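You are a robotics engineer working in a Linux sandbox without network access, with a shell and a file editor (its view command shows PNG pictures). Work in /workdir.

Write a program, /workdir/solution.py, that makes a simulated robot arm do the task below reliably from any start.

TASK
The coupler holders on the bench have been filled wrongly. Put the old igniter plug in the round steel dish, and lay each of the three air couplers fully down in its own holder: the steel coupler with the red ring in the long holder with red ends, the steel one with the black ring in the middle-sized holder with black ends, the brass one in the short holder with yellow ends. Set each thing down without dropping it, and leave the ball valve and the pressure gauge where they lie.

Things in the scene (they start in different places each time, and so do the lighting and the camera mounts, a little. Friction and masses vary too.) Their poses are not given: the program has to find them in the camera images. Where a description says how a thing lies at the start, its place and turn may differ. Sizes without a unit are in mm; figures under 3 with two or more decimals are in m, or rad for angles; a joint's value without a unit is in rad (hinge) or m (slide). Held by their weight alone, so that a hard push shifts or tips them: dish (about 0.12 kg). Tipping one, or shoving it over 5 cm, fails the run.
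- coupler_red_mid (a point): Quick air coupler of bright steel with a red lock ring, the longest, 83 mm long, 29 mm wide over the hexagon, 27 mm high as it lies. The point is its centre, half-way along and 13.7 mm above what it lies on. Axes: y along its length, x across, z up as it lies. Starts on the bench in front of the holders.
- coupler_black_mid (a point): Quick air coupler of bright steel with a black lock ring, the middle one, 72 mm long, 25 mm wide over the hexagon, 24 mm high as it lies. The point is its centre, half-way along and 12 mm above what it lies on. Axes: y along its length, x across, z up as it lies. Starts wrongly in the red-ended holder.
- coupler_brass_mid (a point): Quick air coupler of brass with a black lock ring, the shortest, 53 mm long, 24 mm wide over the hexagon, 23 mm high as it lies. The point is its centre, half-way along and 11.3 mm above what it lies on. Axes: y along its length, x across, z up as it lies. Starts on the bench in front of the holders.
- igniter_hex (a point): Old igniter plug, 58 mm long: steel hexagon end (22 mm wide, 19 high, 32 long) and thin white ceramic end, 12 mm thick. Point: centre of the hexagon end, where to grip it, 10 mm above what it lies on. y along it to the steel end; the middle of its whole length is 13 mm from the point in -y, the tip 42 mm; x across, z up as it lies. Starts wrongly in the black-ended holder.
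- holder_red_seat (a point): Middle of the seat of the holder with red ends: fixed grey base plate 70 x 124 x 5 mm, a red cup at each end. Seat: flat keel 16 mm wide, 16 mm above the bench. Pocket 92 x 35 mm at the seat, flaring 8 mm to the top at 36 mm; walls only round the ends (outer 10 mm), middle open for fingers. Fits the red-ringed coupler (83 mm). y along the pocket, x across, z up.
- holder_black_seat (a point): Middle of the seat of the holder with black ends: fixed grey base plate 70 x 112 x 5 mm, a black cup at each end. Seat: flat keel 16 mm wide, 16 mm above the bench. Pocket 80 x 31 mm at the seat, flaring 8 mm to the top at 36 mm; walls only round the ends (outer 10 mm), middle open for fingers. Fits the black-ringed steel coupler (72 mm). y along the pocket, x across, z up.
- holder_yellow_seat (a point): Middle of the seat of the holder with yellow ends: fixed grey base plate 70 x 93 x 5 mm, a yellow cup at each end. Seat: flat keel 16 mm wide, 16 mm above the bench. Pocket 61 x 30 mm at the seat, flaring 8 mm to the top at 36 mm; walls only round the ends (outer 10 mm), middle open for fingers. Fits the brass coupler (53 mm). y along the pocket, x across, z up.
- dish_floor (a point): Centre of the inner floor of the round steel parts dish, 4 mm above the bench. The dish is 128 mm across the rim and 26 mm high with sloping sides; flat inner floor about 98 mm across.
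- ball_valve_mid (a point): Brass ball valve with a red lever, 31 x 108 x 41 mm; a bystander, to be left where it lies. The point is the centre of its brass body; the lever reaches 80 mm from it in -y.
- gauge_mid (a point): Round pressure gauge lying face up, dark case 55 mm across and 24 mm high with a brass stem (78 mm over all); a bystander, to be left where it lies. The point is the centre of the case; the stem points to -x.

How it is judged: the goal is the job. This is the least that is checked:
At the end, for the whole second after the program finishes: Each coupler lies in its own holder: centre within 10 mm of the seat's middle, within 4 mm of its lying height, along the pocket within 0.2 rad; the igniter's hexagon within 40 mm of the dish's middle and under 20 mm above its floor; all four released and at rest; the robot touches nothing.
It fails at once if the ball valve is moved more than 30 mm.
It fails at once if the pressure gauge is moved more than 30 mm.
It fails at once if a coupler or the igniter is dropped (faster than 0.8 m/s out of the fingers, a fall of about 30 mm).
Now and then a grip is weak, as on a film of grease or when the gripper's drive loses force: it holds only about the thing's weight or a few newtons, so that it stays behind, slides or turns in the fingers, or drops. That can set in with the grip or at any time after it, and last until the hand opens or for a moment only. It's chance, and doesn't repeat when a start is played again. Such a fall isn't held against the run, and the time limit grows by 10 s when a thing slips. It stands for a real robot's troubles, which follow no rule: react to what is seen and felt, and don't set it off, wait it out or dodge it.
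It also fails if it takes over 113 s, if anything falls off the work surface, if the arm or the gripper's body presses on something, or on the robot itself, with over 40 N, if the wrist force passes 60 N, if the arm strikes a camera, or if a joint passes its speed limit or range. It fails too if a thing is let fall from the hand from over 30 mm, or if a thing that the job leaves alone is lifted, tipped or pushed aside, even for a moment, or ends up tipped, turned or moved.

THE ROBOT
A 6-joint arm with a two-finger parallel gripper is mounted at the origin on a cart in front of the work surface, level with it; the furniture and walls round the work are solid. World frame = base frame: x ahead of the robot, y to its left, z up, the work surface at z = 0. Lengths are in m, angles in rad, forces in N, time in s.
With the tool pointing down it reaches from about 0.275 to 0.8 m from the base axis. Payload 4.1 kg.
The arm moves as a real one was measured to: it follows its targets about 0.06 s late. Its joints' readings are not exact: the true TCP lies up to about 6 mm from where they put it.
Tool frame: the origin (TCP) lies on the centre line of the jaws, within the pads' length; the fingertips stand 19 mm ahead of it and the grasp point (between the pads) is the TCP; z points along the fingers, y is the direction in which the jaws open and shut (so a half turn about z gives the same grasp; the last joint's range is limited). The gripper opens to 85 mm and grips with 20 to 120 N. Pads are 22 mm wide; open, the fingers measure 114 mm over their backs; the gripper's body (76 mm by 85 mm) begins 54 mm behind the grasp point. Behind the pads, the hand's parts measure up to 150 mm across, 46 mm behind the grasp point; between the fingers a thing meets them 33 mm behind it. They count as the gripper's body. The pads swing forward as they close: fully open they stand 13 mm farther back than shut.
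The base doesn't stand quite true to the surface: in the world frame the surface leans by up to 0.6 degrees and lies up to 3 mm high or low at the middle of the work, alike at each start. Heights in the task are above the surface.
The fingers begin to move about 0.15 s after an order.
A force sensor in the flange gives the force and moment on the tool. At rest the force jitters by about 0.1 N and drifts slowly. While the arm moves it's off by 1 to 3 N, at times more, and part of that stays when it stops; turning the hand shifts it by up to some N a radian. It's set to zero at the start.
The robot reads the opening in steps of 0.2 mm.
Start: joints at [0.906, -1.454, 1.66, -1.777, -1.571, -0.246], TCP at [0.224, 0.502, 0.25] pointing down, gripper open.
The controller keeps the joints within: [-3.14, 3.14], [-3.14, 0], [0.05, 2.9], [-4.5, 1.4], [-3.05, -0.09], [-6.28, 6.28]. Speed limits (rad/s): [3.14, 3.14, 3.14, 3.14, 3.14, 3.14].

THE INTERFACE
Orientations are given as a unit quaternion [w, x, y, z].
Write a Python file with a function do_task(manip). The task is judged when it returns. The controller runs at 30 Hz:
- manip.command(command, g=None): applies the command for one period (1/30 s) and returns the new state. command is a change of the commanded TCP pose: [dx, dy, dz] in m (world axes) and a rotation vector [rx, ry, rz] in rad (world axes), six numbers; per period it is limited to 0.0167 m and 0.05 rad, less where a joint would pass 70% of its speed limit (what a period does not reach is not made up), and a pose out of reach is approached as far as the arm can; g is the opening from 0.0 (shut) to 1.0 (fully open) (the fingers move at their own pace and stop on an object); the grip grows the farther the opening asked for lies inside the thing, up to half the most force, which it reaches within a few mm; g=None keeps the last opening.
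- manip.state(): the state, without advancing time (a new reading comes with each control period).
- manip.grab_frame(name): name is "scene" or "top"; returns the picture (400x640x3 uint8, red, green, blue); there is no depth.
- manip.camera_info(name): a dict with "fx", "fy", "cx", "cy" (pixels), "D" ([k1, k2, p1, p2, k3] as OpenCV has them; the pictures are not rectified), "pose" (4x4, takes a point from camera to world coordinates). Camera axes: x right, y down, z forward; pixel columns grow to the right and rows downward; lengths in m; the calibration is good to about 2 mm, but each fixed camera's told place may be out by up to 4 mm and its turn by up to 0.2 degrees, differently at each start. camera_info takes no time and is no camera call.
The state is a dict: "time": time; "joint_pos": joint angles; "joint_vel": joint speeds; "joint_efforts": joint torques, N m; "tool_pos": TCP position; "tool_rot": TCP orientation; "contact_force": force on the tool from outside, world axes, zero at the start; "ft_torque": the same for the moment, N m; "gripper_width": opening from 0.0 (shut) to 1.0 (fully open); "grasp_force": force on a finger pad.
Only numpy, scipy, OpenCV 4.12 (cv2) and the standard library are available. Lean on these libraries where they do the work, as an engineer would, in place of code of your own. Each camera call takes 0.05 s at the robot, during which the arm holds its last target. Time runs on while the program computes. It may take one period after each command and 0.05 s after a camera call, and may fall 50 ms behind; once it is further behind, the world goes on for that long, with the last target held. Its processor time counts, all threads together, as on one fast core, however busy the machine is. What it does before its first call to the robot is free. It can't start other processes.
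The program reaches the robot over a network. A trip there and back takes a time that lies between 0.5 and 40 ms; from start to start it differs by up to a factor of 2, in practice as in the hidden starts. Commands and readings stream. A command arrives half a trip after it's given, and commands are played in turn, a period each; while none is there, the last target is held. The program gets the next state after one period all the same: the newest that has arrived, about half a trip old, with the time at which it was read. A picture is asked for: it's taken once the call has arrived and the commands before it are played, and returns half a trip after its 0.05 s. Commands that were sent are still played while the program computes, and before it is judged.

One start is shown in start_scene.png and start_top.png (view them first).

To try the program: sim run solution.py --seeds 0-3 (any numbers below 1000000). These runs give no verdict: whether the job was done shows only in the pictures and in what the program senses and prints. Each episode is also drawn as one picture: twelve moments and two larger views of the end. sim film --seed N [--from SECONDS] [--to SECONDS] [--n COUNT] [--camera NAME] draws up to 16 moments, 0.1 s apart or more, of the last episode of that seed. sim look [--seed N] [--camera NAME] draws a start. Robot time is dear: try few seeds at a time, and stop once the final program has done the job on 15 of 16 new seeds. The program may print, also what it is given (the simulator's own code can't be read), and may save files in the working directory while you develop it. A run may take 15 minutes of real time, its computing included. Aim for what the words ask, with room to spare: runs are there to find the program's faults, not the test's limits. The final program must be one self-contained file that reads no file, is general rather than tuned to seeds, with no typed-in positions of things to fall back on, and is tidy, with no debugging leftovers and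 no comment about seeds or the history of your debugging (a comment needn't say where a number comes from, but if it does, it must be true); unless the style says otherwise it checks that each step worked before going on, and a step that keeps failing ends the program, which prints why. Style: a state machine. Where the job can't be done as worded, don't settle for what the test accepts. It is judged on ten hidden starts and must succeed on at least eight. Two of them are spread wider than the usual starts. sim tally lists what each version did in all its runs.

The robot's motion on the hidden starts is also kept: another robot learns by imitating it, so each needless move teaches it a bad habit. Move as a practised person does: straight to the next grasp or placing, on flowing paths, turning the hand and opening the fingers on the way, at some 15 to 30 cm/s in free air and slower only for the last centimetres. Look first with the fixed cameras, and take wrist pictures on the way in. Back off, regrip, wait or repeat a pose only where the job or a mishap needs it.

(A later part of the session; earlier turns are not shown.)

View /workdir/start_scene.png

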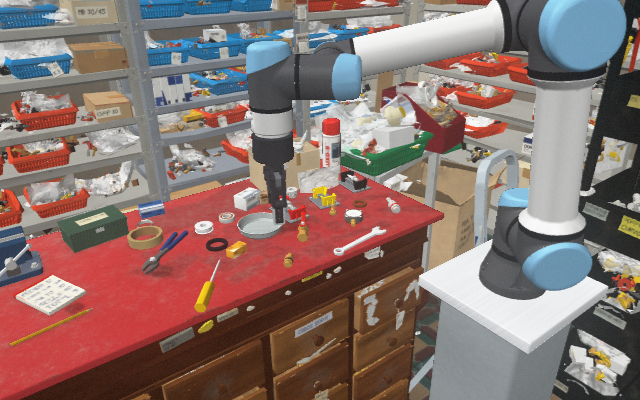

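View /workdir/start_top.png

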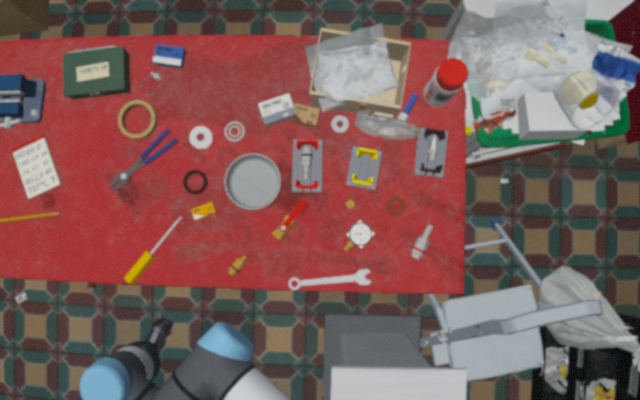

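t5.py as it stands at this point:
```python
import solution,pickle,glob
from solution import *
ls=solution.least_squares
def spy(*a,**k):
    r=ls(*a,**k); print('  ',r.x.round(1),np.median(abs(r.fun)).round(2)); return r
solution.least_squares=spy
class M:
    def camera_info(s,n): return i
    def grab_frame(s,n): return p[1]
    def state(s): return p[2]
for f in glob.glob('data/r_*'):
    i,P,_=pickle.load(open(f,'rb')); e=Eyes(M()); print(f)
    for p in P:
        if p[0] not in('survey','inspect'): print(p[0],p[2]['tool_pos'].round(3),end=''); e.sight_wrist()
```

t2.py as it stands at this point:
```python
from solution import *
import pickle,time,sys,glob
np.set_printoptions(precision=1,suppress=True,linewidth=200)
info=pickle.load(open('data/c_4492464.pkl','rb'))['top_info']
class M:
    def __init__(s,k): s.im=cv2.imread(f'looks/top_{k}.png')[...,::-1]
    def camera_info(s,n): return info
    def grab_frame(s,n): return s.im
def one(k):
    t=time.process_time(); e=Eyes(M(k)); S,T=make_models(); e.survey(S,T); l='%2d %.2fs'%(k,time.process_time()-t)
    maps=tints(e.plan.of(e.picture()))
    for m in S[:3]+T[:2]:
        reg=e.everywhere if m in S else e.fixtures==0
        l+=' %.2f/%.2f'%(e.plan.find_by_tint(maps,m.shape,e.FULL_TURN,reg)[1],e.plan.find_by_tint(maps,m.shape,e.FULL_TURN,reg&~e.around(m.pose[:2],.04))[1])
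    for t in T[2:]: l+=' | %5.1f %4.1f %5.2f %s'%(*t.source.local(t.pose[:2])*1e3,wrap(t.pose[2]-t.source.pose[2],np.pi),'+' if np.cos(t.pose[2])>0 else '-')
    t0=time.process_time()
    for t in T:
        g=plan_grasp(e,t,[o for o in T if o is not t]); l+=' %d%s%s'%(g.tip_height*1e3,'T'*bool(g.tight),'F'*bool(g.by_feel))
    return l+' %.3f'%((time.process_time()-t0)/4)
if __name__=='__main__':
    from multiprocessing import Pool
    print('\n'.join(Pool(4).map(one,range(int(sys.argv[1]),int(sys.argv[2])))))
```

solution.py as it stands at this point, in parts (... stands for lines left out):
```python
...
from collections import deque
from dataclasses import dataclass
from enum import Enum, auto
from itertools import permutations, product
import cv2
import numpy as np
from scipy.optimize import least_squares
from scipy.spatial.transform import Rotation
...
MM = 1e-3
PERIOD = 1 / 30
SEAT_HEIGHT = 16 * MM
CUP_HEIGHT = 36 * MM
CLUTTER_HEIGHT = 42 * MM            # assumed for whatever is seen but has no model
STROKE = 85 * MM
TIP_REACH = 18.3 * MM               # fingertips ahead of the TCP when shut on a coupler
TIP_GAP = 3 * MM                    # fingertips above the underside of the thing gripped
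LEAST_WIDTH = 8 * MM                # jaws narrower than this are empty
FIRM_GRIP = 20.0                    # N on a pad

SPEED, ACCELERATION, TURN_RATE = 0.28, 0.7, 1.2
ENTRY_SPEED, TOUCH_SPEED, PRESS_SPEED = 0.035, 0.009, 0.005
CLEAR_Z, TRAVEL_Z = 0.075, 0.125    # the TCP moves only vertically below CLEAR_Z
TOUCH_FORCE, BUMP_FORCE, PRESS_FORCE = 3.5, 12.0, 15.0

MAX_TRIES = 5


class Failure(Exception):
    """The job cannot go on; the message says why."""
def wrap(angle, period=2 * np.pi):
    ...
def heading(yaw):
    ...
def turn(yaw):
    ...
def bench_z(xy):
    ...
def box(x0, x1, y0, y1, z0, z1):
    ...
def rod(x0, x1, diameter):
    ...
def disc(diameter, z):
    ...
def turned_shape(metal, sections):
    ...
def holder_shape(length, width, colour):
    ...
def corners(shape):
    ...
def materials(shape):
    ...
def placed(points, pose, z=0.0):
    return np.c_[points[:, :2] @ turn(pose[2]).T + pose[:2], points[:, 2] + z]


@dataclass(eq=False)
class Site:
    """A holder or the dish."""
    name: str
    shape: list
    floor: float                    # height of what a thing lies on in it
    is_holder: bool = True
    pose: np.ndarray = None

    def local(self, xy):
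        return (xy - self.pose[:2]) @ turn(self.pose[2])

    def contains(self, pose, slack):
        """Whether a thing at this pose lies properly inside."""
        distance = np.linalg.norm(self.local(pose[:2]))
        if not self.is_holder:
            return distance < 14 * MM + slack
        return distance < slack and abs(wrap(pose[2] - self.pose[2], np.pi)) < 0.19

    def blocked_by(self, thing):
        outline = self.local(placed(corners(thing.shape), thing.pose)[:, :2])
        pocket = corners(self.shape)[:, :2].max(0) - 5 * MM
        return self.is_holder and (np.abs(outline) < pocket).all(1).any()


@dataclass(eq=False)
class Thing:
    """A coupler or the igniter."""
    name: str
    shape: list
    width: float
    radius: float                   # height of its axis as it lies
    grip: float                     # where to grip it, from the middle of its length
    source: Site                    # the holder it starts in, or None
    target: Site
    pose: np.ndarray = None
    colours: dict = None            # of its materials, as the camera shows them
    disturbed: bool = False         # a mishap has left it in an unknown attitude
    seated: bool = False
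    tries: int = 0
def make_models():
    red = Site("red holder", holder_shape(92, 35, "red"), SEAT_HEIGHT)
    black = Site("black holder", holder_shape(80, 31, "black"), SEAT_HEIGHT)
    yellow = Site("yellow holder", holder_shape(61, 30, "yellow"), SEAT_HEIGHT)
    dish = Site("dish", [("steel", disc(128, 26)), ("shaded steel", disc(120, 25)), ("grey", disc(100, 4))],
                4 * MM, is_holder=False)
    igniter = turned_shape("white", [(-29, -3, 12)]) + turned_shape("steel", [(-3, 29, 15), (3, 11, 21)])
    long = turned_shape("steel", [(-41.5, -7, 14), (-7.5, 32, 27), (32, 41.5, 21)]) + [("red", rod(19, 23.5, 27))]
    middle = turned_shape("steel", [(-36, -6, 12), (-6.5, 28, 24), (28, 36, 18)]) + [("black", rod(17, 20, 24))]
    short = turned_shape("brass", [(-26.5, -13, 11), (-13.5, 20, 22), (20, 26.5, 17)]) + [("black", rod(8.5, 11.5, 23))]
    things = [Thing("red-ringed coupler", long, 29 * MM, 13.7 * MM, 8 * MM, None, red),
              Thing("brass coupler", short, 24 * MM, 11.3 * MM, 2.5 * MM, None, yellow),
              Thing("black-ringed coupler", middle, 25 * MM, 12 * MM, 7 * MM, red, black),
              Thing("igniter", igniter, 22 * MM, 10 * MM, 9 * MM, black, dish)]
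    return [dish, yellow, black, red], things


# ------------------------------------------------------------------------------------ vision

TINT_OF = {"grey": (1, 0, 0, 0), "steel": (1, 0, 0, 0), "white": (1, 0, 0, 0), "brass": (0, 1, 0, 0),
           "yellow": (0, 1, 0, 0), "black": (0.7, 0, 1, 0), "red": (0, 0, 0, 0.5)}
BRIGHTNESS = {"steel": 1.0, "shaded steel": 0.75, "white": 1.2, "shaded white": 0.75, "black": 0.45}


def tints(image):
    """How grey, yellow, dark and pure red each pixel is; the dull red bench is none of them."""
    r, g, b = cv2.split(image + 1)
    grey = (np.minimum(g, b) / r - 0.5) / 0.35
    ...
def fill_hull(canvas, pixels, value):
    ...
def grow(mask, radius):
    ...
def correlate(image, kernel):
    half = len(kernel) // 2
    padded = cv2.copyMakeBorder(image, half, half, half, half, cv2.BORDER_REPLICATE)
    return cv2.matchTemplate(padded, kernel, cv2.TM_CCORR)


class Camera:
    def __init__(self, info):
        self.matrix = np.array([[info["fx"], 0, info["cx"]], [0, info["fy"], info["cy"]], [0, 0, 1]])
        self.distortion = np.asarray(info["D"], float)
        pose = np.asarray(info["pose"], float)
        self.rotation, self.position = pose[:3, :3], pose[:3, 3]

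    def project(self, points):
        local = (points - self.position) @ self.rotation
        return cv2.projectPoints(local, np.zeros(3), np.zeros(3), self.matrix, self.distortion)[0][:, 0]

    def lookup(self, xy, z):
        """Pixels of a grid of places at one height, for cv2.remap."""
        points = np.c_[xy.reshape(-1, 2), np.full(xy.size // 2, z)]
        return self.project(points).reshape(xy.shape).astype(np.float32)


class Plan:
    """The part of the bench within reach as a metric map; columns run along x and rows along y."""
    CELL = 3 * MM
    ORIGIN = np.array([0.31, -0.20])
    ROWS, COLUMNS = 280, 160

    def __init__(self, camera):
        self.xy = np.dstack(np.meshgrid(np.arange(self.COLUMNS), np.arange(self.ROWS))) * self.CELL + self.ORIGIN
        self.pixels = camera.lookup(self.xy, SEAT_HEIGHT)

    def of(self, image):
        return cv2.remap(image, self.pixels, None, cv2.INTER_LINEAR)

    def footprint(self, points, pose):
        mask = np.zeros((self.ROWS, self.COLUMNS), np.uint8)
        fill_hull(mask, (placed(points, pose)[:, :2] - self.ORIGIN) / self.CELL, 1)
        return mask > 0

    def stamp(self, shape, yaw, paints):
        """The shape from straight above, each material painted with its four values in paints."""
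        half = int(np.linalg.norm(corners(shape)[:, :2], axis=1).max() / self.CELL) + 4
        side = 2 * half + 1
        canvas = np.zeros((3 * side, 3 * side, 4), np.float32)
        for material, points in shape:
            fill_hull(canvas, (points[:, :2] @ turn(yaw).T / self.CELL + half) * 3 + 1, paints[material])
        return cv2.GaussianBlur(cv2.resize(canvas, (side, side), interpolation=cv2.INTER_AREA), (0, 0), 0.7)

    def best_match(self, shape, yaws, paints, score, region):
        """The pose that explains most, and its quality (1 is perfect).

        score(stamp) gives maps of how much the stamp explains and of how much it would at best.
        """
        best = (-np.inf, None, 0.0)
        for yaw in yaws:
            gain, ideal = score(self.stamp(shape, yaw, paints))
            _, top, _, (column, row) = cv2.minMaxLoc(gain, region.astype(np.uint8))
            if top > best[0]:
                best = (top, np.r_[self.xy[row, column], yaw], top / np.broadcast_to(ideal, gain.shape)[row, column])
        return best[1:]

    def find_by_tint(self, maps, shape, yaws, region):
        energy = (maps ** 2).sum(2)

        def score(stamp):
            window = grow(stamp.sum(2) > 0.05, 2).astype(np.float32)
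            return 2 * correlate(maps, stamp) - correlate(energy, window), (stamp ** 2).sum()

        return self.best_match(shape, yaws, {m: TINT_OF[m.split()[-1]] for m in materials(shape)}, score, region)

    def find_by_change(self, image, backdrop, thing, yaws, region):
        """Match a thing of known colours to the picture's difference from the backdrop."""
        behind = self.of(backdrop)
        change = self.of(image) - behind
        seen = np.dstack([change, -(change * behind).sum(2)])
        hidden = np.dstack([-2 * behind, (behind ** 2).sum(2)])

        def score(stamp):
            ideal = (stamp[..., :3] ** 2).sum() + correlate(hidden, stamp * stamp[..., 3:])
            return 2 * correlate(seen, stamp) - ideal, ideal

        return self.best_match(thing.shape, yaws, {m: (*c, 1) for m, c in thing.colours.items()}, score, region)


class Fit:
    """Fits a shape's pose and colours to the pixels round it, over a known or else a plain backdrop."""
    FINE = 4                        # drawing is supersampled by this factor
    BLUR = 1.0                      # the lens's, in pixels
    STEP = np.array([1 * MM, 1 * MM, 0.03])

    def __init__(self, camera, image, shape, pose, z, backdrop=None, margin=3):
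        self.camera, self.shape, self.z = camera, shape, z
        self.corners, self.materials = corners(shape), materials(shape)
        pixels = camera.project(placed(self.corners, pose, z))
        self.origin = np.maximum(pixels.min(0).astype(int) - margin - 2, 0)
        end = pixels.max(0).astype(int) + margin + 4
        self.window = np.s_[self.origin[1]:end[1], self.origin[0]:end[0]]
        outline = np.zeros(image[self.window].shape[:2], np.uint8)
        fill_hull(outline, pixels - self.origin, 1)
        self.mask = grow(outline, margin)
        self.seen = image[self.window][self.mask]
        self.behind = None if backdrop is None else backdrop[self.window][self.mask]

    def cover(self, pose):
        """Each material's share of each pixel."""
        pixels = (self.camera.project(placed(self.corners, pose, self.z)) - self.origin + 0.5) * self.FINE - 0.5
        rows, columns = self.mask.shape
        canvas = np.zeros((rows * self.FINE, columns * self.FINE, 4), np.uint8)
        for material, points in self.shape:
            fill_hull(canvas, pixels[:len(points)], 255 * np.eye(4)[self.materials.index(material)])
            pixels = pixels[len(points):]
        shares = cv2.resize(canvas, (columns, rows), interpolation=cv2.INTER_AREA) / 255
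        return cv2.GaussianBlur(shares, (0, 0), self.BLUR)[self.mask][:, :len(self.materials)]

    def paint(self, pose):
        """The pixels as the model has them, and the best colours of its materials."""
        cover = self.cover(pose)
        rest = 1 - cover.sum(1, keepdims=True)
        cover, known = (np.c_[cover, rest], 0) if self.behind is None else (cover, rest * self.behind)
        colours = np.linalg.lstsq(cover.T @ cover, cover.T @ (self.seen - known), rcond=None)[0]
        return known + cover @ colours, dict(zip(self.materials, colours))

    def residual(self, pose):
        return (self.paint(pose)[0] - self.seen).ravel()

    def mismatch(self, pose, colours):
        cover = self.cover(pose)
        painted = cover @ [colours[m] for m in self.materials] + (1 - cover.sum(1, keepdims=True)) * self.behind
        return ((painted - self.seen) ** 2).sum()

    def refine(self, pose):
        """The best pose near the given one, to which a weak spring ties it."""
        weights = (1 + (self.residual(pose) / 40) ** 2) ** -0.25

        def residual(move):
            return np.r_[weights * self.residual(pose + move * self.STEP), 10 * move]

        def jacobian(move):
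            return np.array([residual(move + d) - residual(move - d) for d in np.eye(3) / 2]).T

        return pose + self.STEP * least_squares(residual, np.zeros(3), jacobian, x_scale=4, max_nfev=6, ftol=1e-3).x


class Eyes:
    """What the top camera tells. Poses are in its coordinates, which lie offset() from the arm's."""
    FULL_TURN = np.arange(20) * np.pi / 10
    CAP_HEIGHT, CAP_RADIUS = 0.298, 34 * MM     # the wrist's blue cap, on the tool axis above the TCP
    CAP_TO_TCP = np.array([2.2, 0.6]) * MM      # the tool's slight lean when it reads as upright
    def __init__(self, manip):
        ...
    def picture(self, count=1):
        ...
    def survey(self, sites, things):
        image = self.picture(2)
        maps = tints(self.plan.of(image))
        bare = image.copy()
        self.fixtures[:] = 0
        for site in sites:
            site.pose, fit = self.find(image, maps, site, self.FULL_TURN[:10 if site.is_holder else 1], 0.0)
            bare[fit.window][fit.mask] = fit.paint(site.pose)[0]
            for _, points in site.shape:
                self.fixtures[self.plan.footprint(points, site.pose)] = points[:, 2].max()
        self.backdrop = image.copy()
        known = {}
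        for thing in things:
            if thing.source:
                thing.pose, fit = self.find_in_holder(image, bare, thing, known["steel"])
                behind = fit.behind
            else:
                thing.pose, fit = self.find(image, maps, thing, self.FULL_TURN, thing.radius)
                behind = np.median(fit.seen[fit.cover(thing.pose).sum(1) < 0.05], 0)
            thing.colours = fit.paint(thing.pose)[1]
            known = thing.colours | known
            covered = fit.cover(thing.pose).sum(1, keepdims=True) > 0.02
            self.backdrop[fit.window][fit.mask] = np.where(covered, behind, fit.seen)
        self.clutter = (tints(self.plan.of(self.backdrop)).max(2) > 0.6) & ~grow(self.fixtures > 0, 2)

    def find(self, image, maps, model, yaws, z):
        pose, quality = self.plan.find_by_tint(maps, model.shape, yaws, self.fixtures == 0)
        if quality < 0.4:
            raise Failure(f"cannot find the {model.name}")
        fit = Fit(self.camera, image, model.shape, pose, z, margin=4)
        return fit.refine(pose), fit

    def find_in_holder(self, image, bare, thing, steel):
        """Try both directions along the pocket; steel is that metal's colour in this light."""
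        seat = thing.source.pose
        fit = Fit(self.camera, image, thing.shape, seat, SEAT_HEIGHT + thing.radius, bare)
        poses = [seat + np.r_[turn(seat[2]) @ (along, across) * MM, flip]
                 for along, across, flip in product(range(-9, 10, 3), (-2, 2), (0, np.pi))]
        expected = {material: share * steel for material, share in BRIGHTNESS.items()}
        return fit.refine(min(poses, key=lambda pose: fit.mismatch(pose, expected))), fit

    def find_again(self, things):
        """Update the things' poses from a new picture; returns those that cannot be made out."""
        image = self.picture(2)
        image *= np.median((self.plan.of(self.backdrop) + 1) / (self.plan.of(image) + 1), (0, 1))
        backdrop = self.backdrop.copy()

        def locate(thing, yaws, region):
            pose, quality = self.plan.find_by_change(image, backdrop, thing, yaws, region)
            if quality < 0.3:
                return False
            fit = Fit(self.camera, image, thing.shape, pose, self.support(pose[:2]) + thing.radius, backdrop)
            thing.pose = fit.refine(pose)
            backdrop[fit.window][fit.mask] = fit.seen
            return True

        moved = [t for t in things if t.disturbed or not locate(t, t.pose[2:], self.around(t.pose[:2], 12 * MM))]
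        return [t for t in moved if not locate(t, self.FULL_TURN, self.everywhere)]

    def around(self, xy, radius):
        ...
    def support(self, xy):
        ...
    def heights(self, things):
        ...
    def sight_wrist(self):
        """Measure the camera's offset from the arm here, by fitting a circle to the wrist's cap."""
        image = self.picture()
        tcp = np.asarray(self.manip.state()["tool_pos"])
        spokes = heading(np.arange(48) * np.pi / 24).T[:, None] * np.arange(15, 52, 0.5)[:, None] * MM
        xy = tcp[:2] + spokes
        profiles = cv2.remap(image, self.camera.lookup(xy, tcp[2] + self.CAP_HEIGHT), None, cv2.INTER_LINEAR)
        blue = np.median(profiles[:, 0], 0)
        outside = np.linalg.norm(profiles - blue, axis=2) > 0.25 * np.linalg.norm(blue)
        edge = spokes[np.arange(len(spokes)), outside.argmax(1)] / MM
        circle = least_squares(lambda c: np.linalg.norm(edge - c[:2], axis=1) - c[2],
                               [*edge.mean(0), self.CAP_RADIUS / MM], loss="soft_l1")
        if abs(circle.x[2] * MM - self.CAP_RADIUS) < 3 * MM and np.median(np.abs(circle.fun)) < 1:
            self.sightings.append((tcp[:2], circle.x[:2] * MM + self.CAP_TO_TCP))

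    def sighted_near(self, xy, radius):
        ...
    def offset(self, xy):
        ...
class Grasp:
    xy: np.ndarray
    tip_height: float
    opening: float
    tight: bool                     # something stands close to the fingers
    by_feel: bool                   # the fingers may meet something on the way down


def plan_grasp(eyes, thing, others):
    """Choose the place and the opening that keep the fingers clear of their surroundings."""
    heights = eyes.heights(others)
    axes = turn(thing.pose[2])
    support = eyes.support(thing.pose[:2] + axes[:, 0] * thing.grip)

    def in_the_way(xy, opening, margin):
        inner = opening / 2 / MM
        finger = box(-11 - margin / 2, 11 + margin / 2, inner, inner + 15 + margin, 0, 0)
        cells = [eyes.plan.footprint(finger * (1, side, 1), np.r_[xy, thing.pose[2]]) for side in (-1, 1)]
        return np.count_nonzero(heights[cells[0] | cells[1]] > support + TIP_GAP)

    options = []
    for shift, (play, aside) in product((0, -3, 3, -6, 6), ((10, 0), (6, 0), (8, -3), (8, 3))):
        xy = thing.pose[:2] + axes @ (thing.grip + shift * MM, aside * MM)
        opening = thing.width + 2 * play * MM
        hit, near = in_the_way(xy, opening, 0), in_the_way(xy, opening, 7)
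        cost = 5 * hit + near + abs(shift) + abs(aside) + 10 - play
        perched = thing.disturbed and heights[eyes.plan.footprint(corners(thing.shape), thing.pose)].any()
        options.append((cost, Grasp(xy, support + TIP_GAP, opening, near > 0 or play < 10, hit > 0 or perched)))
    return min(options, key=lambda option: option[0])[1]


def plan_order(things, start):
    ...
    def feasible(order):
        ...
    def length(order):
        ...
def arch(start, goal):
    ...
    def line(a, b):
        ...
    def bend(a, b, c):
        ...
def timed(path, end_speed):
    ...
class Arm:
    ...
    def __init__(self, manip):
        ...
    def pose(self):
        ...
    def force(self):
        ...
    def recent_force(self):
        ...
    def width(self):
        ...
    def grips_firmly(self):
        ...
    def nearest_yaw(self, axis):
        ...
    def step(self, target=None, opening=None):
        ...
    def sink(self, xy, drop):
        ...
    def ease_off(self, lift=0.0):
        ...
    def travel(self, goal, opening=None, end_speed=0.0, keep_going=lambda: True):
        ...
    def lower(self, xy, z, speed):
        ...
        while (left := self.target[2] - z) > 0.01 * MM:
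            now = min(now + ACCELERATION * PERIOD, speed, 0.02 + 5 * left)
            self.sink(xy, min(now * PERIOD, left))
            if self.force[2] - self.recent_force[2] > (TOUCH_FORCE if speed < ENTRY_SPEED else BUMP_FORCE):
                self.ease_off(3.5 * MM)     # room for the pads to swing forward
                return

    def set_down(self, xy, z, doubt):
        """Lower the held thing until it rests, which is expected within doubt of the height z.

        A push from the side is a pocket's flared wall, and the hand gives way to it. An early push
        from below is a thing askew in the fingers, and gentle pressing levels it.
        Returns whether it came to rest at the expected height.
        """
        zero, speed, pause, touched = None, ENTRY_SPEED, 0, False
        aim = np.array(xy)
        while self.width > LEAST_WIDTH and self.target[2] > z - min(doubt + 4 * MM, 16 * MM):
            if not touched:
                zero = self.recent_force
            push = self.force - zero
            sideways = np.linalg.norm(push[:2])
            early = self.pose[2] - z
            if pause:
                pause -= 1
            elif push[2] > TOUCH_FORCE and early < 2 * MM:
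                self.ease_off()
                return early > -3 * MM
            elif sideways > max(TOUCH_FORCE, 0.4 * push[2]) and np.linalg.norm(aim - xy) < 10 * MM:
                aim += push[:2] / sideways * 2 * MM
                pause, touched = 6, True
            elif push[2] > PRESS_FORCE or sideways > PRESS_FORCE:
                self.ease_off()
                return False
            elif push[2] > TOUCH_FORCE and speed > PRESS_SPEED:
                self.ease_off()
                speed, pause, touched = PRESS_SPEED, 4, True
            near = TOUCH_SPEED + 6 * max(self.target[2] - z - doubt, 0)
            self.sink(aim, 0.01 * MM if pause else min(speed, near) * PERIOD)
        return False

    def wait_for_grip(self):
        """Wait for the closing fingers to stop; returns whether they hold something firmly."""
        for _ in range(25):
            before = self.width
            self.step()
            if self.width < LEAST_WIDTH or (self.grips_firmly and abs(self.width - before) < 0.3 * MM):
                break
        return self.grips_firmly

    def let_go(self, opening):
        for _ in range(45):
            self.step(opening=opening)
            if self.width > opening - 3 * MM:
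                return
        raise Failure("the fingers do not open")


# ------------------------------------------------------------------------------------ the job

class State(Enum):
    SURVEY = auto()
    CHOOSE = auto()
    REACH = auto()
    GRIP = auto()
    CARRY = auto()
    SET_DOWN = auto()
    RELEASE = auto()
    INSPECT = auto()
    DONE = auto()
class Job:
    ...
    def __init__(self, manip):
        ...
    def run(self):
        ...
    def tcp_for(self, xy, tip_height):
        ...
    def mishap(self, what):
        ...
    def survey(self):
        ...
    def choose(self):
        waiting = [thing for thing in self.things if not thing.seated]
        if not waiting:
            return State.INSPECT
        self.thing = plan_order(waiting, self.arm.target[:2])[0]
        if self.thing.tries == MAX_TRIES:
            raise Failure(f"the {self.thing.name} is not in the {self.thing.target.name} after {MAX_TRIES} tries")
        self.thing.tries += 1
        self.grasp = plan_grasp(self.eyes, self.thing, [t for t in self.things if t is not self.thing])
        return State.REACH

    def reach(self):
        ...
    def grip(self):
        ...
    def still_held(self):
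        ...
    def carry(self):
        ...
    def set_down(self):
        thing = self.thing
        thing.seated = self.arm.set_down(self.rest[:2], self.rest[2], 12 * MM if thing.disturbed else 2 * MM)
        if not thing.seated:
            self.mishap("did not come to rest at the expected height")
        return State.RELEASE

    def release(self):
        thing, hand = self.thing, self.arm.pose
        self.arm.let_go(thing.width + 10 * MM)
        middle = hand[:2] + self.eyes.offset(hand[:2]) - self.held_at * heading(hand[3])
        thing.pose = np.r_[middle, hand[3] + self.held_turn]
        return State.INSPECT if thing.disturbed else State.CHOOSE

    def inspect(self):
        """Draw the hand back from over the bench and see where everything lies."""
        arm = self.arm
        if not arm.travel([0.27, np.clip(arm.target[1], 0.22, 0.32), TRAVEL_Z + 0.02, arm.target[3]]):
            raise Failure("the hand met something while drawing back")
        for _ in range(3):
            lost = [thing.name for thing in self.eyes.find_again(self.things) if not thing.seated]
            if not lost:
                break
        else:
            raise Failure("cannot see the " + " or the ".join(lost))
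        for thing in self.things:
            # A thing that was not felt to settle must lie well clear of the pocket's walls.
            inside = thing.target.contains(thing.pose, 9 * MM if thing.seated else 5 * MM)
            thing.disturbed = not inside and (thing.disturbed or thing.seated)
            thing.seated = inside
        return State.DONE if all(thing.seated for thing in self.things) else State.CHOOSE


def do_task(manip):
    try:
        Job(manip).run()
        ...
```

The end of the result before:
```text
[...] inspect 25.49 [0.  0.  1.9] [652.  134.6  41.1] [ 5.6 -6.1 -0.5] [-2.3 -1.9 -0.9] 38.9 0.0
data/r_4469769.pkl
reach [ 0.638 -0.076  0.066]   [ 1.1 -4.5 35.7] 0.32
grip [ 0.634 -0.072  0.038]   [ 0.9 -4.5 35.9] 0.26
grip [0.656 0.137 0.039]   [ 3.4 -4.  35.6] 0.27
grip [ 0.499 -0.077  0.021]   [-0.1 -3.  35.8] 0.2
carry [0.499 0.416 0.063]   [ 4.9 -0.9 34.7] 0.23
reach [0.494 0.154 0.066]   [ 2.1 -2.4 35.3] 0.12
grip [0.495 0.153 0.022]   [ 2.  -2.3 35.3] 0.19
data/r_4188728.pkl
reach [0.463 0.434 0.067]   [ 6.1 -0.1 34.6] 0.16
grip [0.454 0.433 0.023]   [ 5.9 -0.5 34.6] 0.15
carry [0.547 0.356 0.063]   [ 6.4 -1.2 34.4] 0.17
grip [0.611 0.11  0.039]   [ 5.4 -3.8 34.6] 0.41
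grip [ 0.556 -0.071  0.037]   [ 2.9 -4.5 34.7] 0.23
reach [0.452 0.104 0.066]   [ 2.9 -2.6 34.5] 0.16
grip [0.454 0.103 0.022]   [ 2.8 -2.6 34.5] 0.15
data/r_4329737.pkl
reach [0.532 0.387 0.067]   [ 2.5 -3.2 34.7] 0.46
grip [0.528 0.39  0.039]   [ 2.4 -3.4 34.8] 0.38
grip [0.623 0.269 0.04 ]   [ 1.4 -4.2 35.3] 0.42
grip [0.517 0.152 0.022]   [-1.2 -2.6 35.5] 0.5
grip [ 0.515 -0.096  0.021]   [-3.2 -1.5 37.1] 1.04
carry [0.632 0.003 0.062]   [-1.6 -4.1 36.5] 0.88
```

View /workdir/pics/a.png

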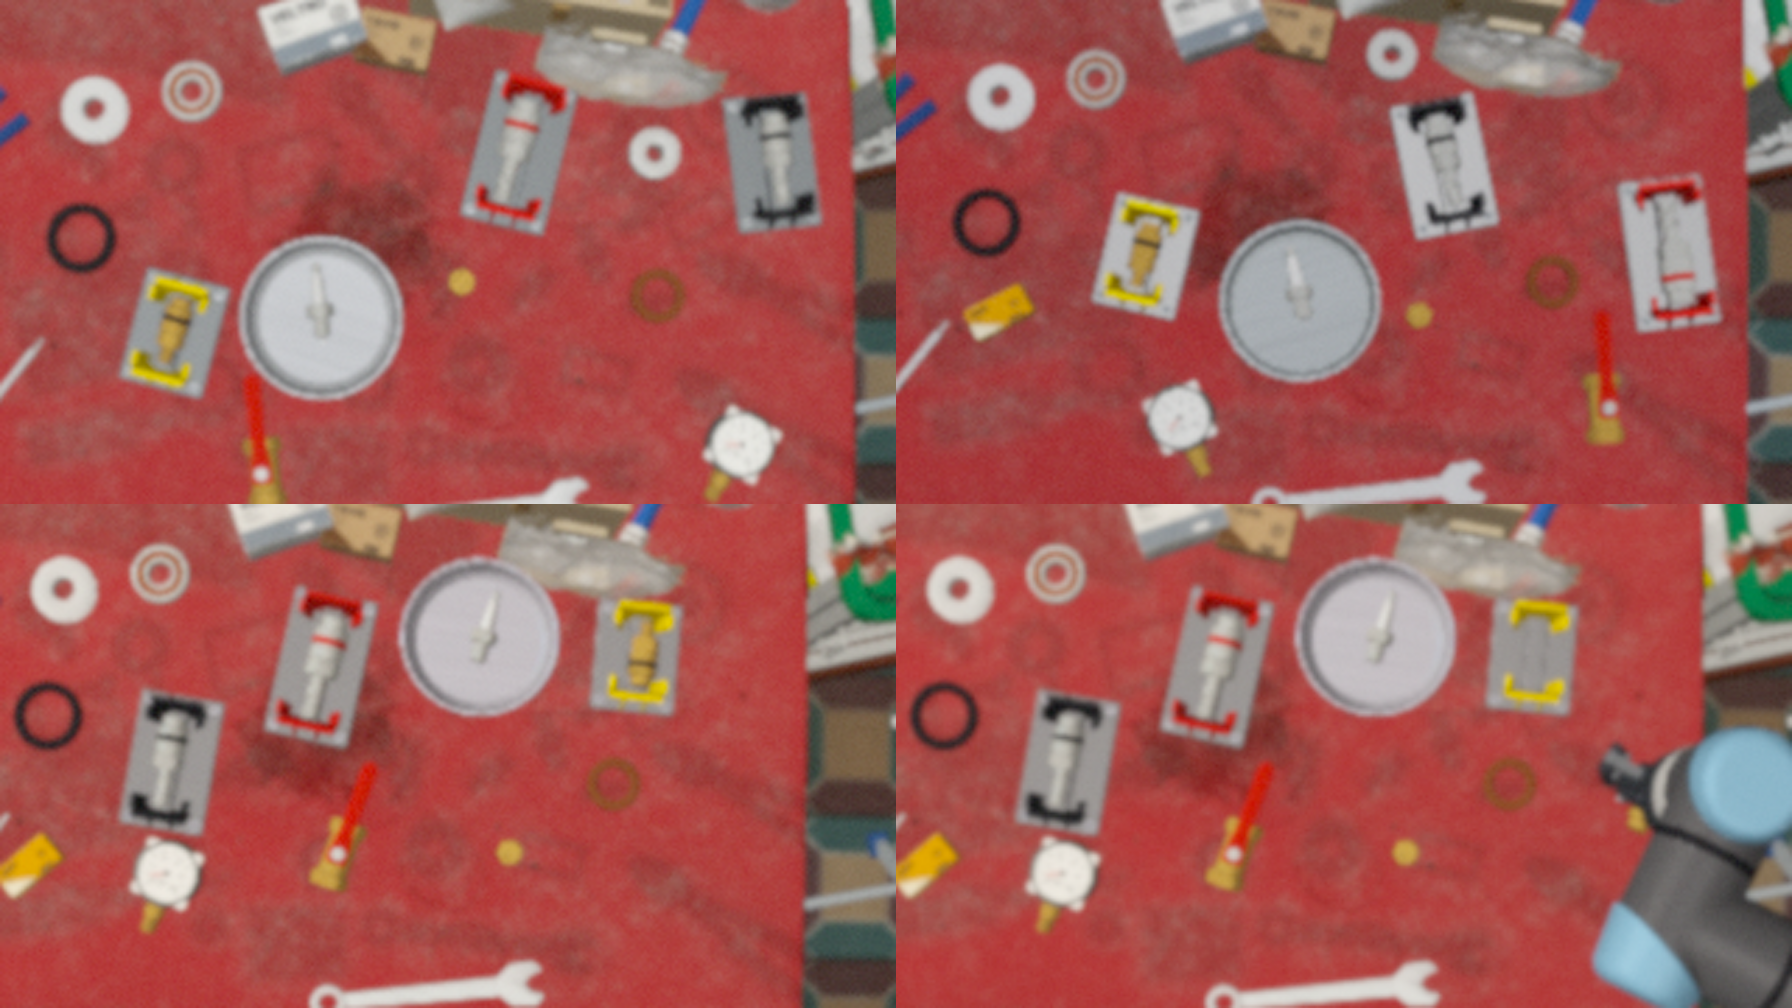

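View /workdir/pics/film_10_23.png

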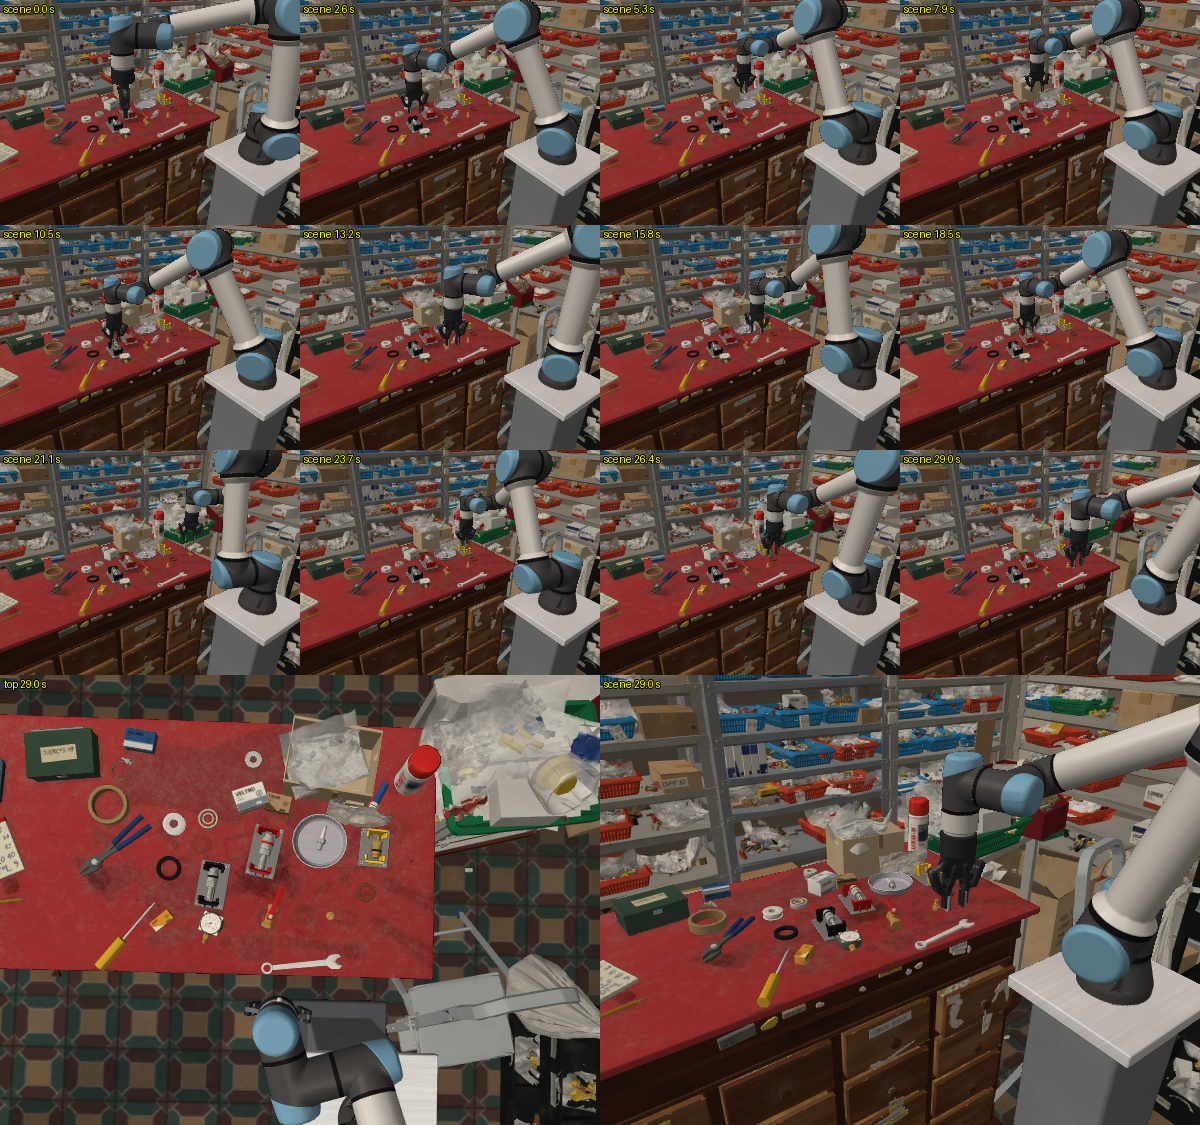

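```bash
cd /workdir; python3 - <<'E'
s=open('solution.py').read()
def rep(a,b):
    global s
    assert s.count(a)==1,(s.count(a),a); s=s.replace(a,b)
def between(a,b,new):
    global s
    i=s.index(a); j=s.index(b,i); s=s[:i]+new+s[j:]
rep('''        energy = (maps ** 2).sum(2)

        def score(stamp):
            window = grow(stamp.sum(2) > 0.05, 2).astype(np.float32)
''','''        maps = cv2.GaussianBlur(maps, (0, 0), 0.8) * TINT_WEIGHTS
        energy = (maps ** 2).sum(2)

        def score(stamp):
            window = grow(stamp.sum(2) > 0.05, 2).astype(np.float32)
            stamp = cv2.GaussianBlur(stamp, (0, 0), 0.8) * TINT_WEIGHTS
''')
between('BRIGHTNESS = ','\n','''TINT_WEIGHTS = np.float32([1, 2, 2, 1])
BRIGHTNESS = {"steel": 0.98, "shaded steel": 0.8, "white": 1.15, "shaded white": 0.92, "black": 0.45}''')
between('''        known = {}
''','''            covered = fit''','''        steel = None
        for thing in things:
            if thing.source:
                # Grey on grey shows its colours poorly, so they are scaled from the steel seen on the bench.
                thing.colours = {m: BRIGHTNESS[m] * steel for m in materials(thing.shape)}
                thing.pose, fit = self.find_in_holder(image, bare, thing)
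                behind = fit.behind
            else:
                thing.pose, fit = self.find(image, maps, thing, self.FULL_TURN, thing.radius)
                thing.colours = fit.paint(thing.pose)[1]
                steel = thing.colours.get("steel", steel)
                behind = np.median(fit.seen[fit.cover(thing.pose).sum(1) < 0.05], 0)
''')
between('    def find_in_holder','    def find_again','''    def find_in_holder(self, image, bare, thing):
        seat = thing.source.pose
        fit = Fit(self.camera, image, thing.shape, seat, SEAT_HEIGHT + thing.radius, bare, margin=4)
        shifts = np.array(list(product(range(-8, 9, 2), (-4, 0, 4)))) * MM @ turn(seat[2]).T

        def best(poses):
            return min(poses, key=lambda pose: fit.mismatch(pose, thing.colours))

        return best(fit.refine(best(seat + (*shift, flip) for shift in shifts)) for flip in (0, np.pi)), fit

''')
between('    def set_down(self, xy','    def wait_for_grip','''    def set_down(self, xy, z, doubt):
        """Lower the held thing until it rests, which is expected within doubt of the height z.

        A push from the side is a pocket's flared wall, and the hand gives way to it. An early push
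        from below is a thing askew in the fingers, which a lighter grip and gentle pressing level.
        Returns whether it came to rest at the expected height.
        """
        zero, speed, pause, touched = None, ENTRY_SPEED, 0, False
        aim, width = np.array(xy), self.width
        deadline = self.state["time"] + 10
        while self.state["time"] < deadline and self.target[2] > z - doubt - 5 * MM:
            if self.width < max(width - 3 * MM, LEAST_WIDTH):
                break
            if not touched:
                zero = self.recent_force
            push = self.force - zero
            sideways = np.linalg.norm(push[:2])
            early = self.pose[2] - z
            if pause:
                pause -= 1
            elif push[2] > TOUCH_FORCE and early < 3.5 * MM:
                self.ease_off()
                return early > -3 * MM
            elif sideways > max(TOUCH_FORCE, 0.5 * push[2]) and np.linalg.norm(aim - xy) < 10 * MM:
                aim += push[:2] / sideways * 2 * MM
                pause, touched = 6, True
            elif push[2] > TOUCH_FORCE and speed > PRESS_SPEED:
                self.ease_off()
                self.step(opening=width)
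                speed, pause, touched = PRESS_SPEED, 6, True
            elif max(push[2], sideways) > PRESS_FORCE:
                break
            easing = TOUCH_SPEED + 1.4 * max(self.target[2] - z - doubt, 0)
            self.sink(aim, 0.0 if pause else min(speed, easing) * PERIOD)
        self.ease_off()
        return False

''')
between('    def let_go','        raise Failure("the fingers','''    def let_go(self, opening):
        """Open gently at first, so that a round thing settles against the pads and does not roll off."""
        width = self.width
        for count in range(1, 45):
            self.step(opening=min(opening, width + (count + 0.04 * count ** 2) * MM))
            if self.width > opening - 3 * MM:
                return
''')
rep("3.5, 12.0, 15.0","3.5, 12.0, 18.0")
rep("12 * MM if thing.disturbed else 2 * MM)\n","12 * MM if thing.disturbed else 0.0)\n        thing.disturbed = False\n")
rep("return State.INSPECT if thing.disturbed else State.CHOOSE","return State.CHOOSE if thing.seated else State.INSPECT")
rep("thing.width + 10 * MM)","thing.width + 8 * MM)")
rep("    seated: bool = False\n","    unseen: bool = False            # the last look could not make it out\n    seated: bool = False\n")
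between("        for _ in range(3):\n            lost","        return State.DONE if","""        unseen = self.eyes.find_again(self.things)
        for thing in self.things:
            thing.unseen = thing in unseen
            if thing.unseen:
                thing.tries += not thing.seated
                continue
            # A thing that was not felt to settle must lie well clear of the pocket's walls.
            inside = thing.target.contains(thing.pose, 9 * MM if thing.seated else 5.5 * MM)
            thing.disturbed = not inside and (thing.disturbed or thing.seated)
            thing.seated = inside
""")
between("        waiting = [","        return State.REACH","""        for thing in self.things:
            if not thing.seated and thing.tries >= MAX_TRIES:
                trouble = "cannot be seen" if thing.unseen else f"is not in the {thing.target.name}"
                raise Failure(f"the {thing.name} {trouble} after {MAX_TRIES} tries")
        waiting = [thing for thing in self.things if not thing.seated and not thing.unseen]
        if not waiting:
            return State.INSPECT
        self.thing = plan_order(waiting, self.arm.target[:2])[0]
        self.thing.tries += 1
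        self.grasp = plan_grasp(self.eyes, self.thing, self.things, self.sites)
""")
rep("def plan_grasp(eyes, thing, others):","def plan_grasp(eyes, thing, things, sites):")
rep("eyes.heights(others)","eyes.heights([other for other in things if other is not thing])")
rep("        perched = thing.disturbed and heights[eyes.plan.footprint(corners(thing.shape), thing.pose)].any()\n","")
rep("axes[:, 0] * thing.grip)\n","""axes[:, 0] * thing.grip)
    perched = (thing.disturbed and not any(site.contains(thing.pose, 8 * MM) for site in sites)
               and heights[eyes.plan.footprint(corners(thing.shape), thing.pose)].any())
""")
rep("> 0.25 * np.linalg.norm(blue)","> 0.15 * np.linalg.norm(blue)")
rep("0.298, 34 * MM","0.298, 33 * MM"); rep("[2.2, 0.6]","[2.5, 0.6]")
rep("< 3 * MM and np.median(np.abs(circle.fun)) < 1:","< 4 * MM and np.median(np.abs(circle.fun)) < 1.5:")
open('solution.py','w').write(s)
E
sed -i 's/plan_grasp(e,t,\[o for o in T if o is not t\])/plan_grasp(e,t,T,S)/; s/for m in S\[:3\]+T\[:2\]/for m in S+T[:2]/; s/reg=e.everywhere if m in S else e.fixtures==0/reg=np.all([e.everywhere]+[~e.plan.footprint(corners(x.shape),x.pose) for x in (S[:S.index(m)] if m in S else S)],0)/' t2.py
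for s in $(seq 60 119); do p=$(sim look --seed $s --camera top | awk '{print $2}'); mv $p looks/top_$s.png; done
export OMP_NUM_THREADS=1; python3 t2.py 0 120 > o.txt; grep -v '+ |.* - ' o.txt; grep F o.txt; cat > mg.py <<'E'
import re,numpy as np
a=np.array([[list(map(float,x)) for x in re.findall(r'(\d\.\d\d)/(-?\d\.\d\d)',l)] for l in open('o.txt')]);d=a[...,0]-a[...,1];print(a[...,0].min(0),d.min(0),d.argmin(0))
b=np.array([[list(map(float,x.split()[:3])) for x in l.split('|')[1:]] for l in open('o.txt')]);print(b.mean(0),b.min(0),b.max(0))
E
python3 mg.py; python3 t5.py
cat > t6.py <<'E'
import pickle,glob
from solution import *
f0=Plan.find_by_change
def spy(s,i,b,t,*a):
    r=f0(s,i,b,t,*a); print(' ',t.name,round(float(r[1]),2),(t.target.local(r[0][:2])*1e3).round(),end=''); return r
Plan.find_by_change=spy
class M:
    def camera_info(s,n): return i
    def grab_frame(s,n): return p[1]
for f in glob.glob('data/r_*'):
    i,P,_=pickle.load(open(f,'rb')); e=Eyes(M()); p=P[0]; S,T=make_models(); e.survey(S,T); p=P[-1]
    for t in T: t.disturbed=True
    e.find_again(T); print()
E
python3 t6.py
```

```text
107 1.24s 0.99/0.76 0.77/0.50 0.91/0.61 0.88/0.64 0.86/0.62 0.88/0.69 |  -4.5  1.4  0.04 + |   0.5  0.0 -0.01 - 3TF 3 19 19 0.005
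[0.93 0.62 0.74 0.79 0.84 0.86] [0.12 0.1  0.1  0.12 0.19 0.14] [ 54  23  41  41 108  54]
[[ 0.03333333  1.025       0.00741667]
 [ 0.63583333 -0.0475     -0.00583333]] [[-5.3  -6.   -0.04]
 [-8.4  -3.   -0.12]] [[5.5  5.2  0.05]
 [9.1  2.8  0.08]]
data/r_4469769.pkl
reach [ 0.638 -0.076  0.066]   [ 1.7 -5.3 33.9] 0.19
grip [ 0.634 -0.072  0.038]   [ 1.4 -4.9 33.8] 0.21
grip [0.656 0.137 0.039]   [ 3.3 -3.8 33.3] 0.19
grip [ 0.499 -0.077  0.021]   [-0.3 -3.3 33.7] 0.15
carry [0.499 0.416 0.063]   [ 4.5 -0.5 32.3] 0.24
reach [0.494 0.154 0.066]   [ 1.6 -2.3 32.8] 0.23
grip [0.495 0.153 0.022]   [ 1.4 -2.2 32.8] 0.21
data/r_4188728.pkl
reach [0.463 0.434 0.067]   [ 6.  -0.1 32.5] 0.16
grip [0.454 0.433 0.023]   [ 5.8 -0.5 32.5] 0.22
carry [0.547 0.356 0.063]   [ 6.1 -1.3 32.2] 0.17
grip [0.611 0.11  0.039]   [ 4.4 -3.8 31.9] 0.22
grip [ 0.556 -0.071  0.037]   [ 2.6 -4.6 32.5] 0.24
reach [0.452 0.104 0.066]   [ 2.4 -2.5 32.1] 0.21
grip [0.454 0.103 0.022]   [ 2.4 -2.4 32.1] 0.25
data/r_4329737.pkl
reach [0.532 0.387 0.067]   [ 2.5 -2.7 33.2] 0.4
grip [0.528 0.39  0.039]   [ 2.2 -2.8 33.2] 0.33
grip [0.623 0.269 0.04 ]   [ 1.9 -3.8 33.8] 0.43
grip [0.517 0.152 0.022]   [-0.7 -2.4 34.1] 0.28
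grip [ 0.515 -0.096  0.021]   [-3.3 -1.6 35.1] 0.98
carry [0.632 0.003 0.062]   [-1.3 -3.7 34.7] 0.71
  red-ringed coupler 0.89 [-1. -6.]  brass coupler 0.82 [-1.  1.]  black-ringed coupler 0.53 [ 2. -2.]  igniter 0.61 [13.  2.]
  red-ringed coupler 1.02 [ 38. 424.]  brass coupler -0.98 [ 50. 395.]  black-ringed coupler 1.12 [ 3. -3.]  igniter 0.81 [10. -0.]
  red-ringed coupler 0.93 [ 1. -1.]  brass coupler 0.84 [ 0. -5.]  black-ringed coupler 0.35 [0. 6.]  igniter 0.53 [ 4. -4.]
```

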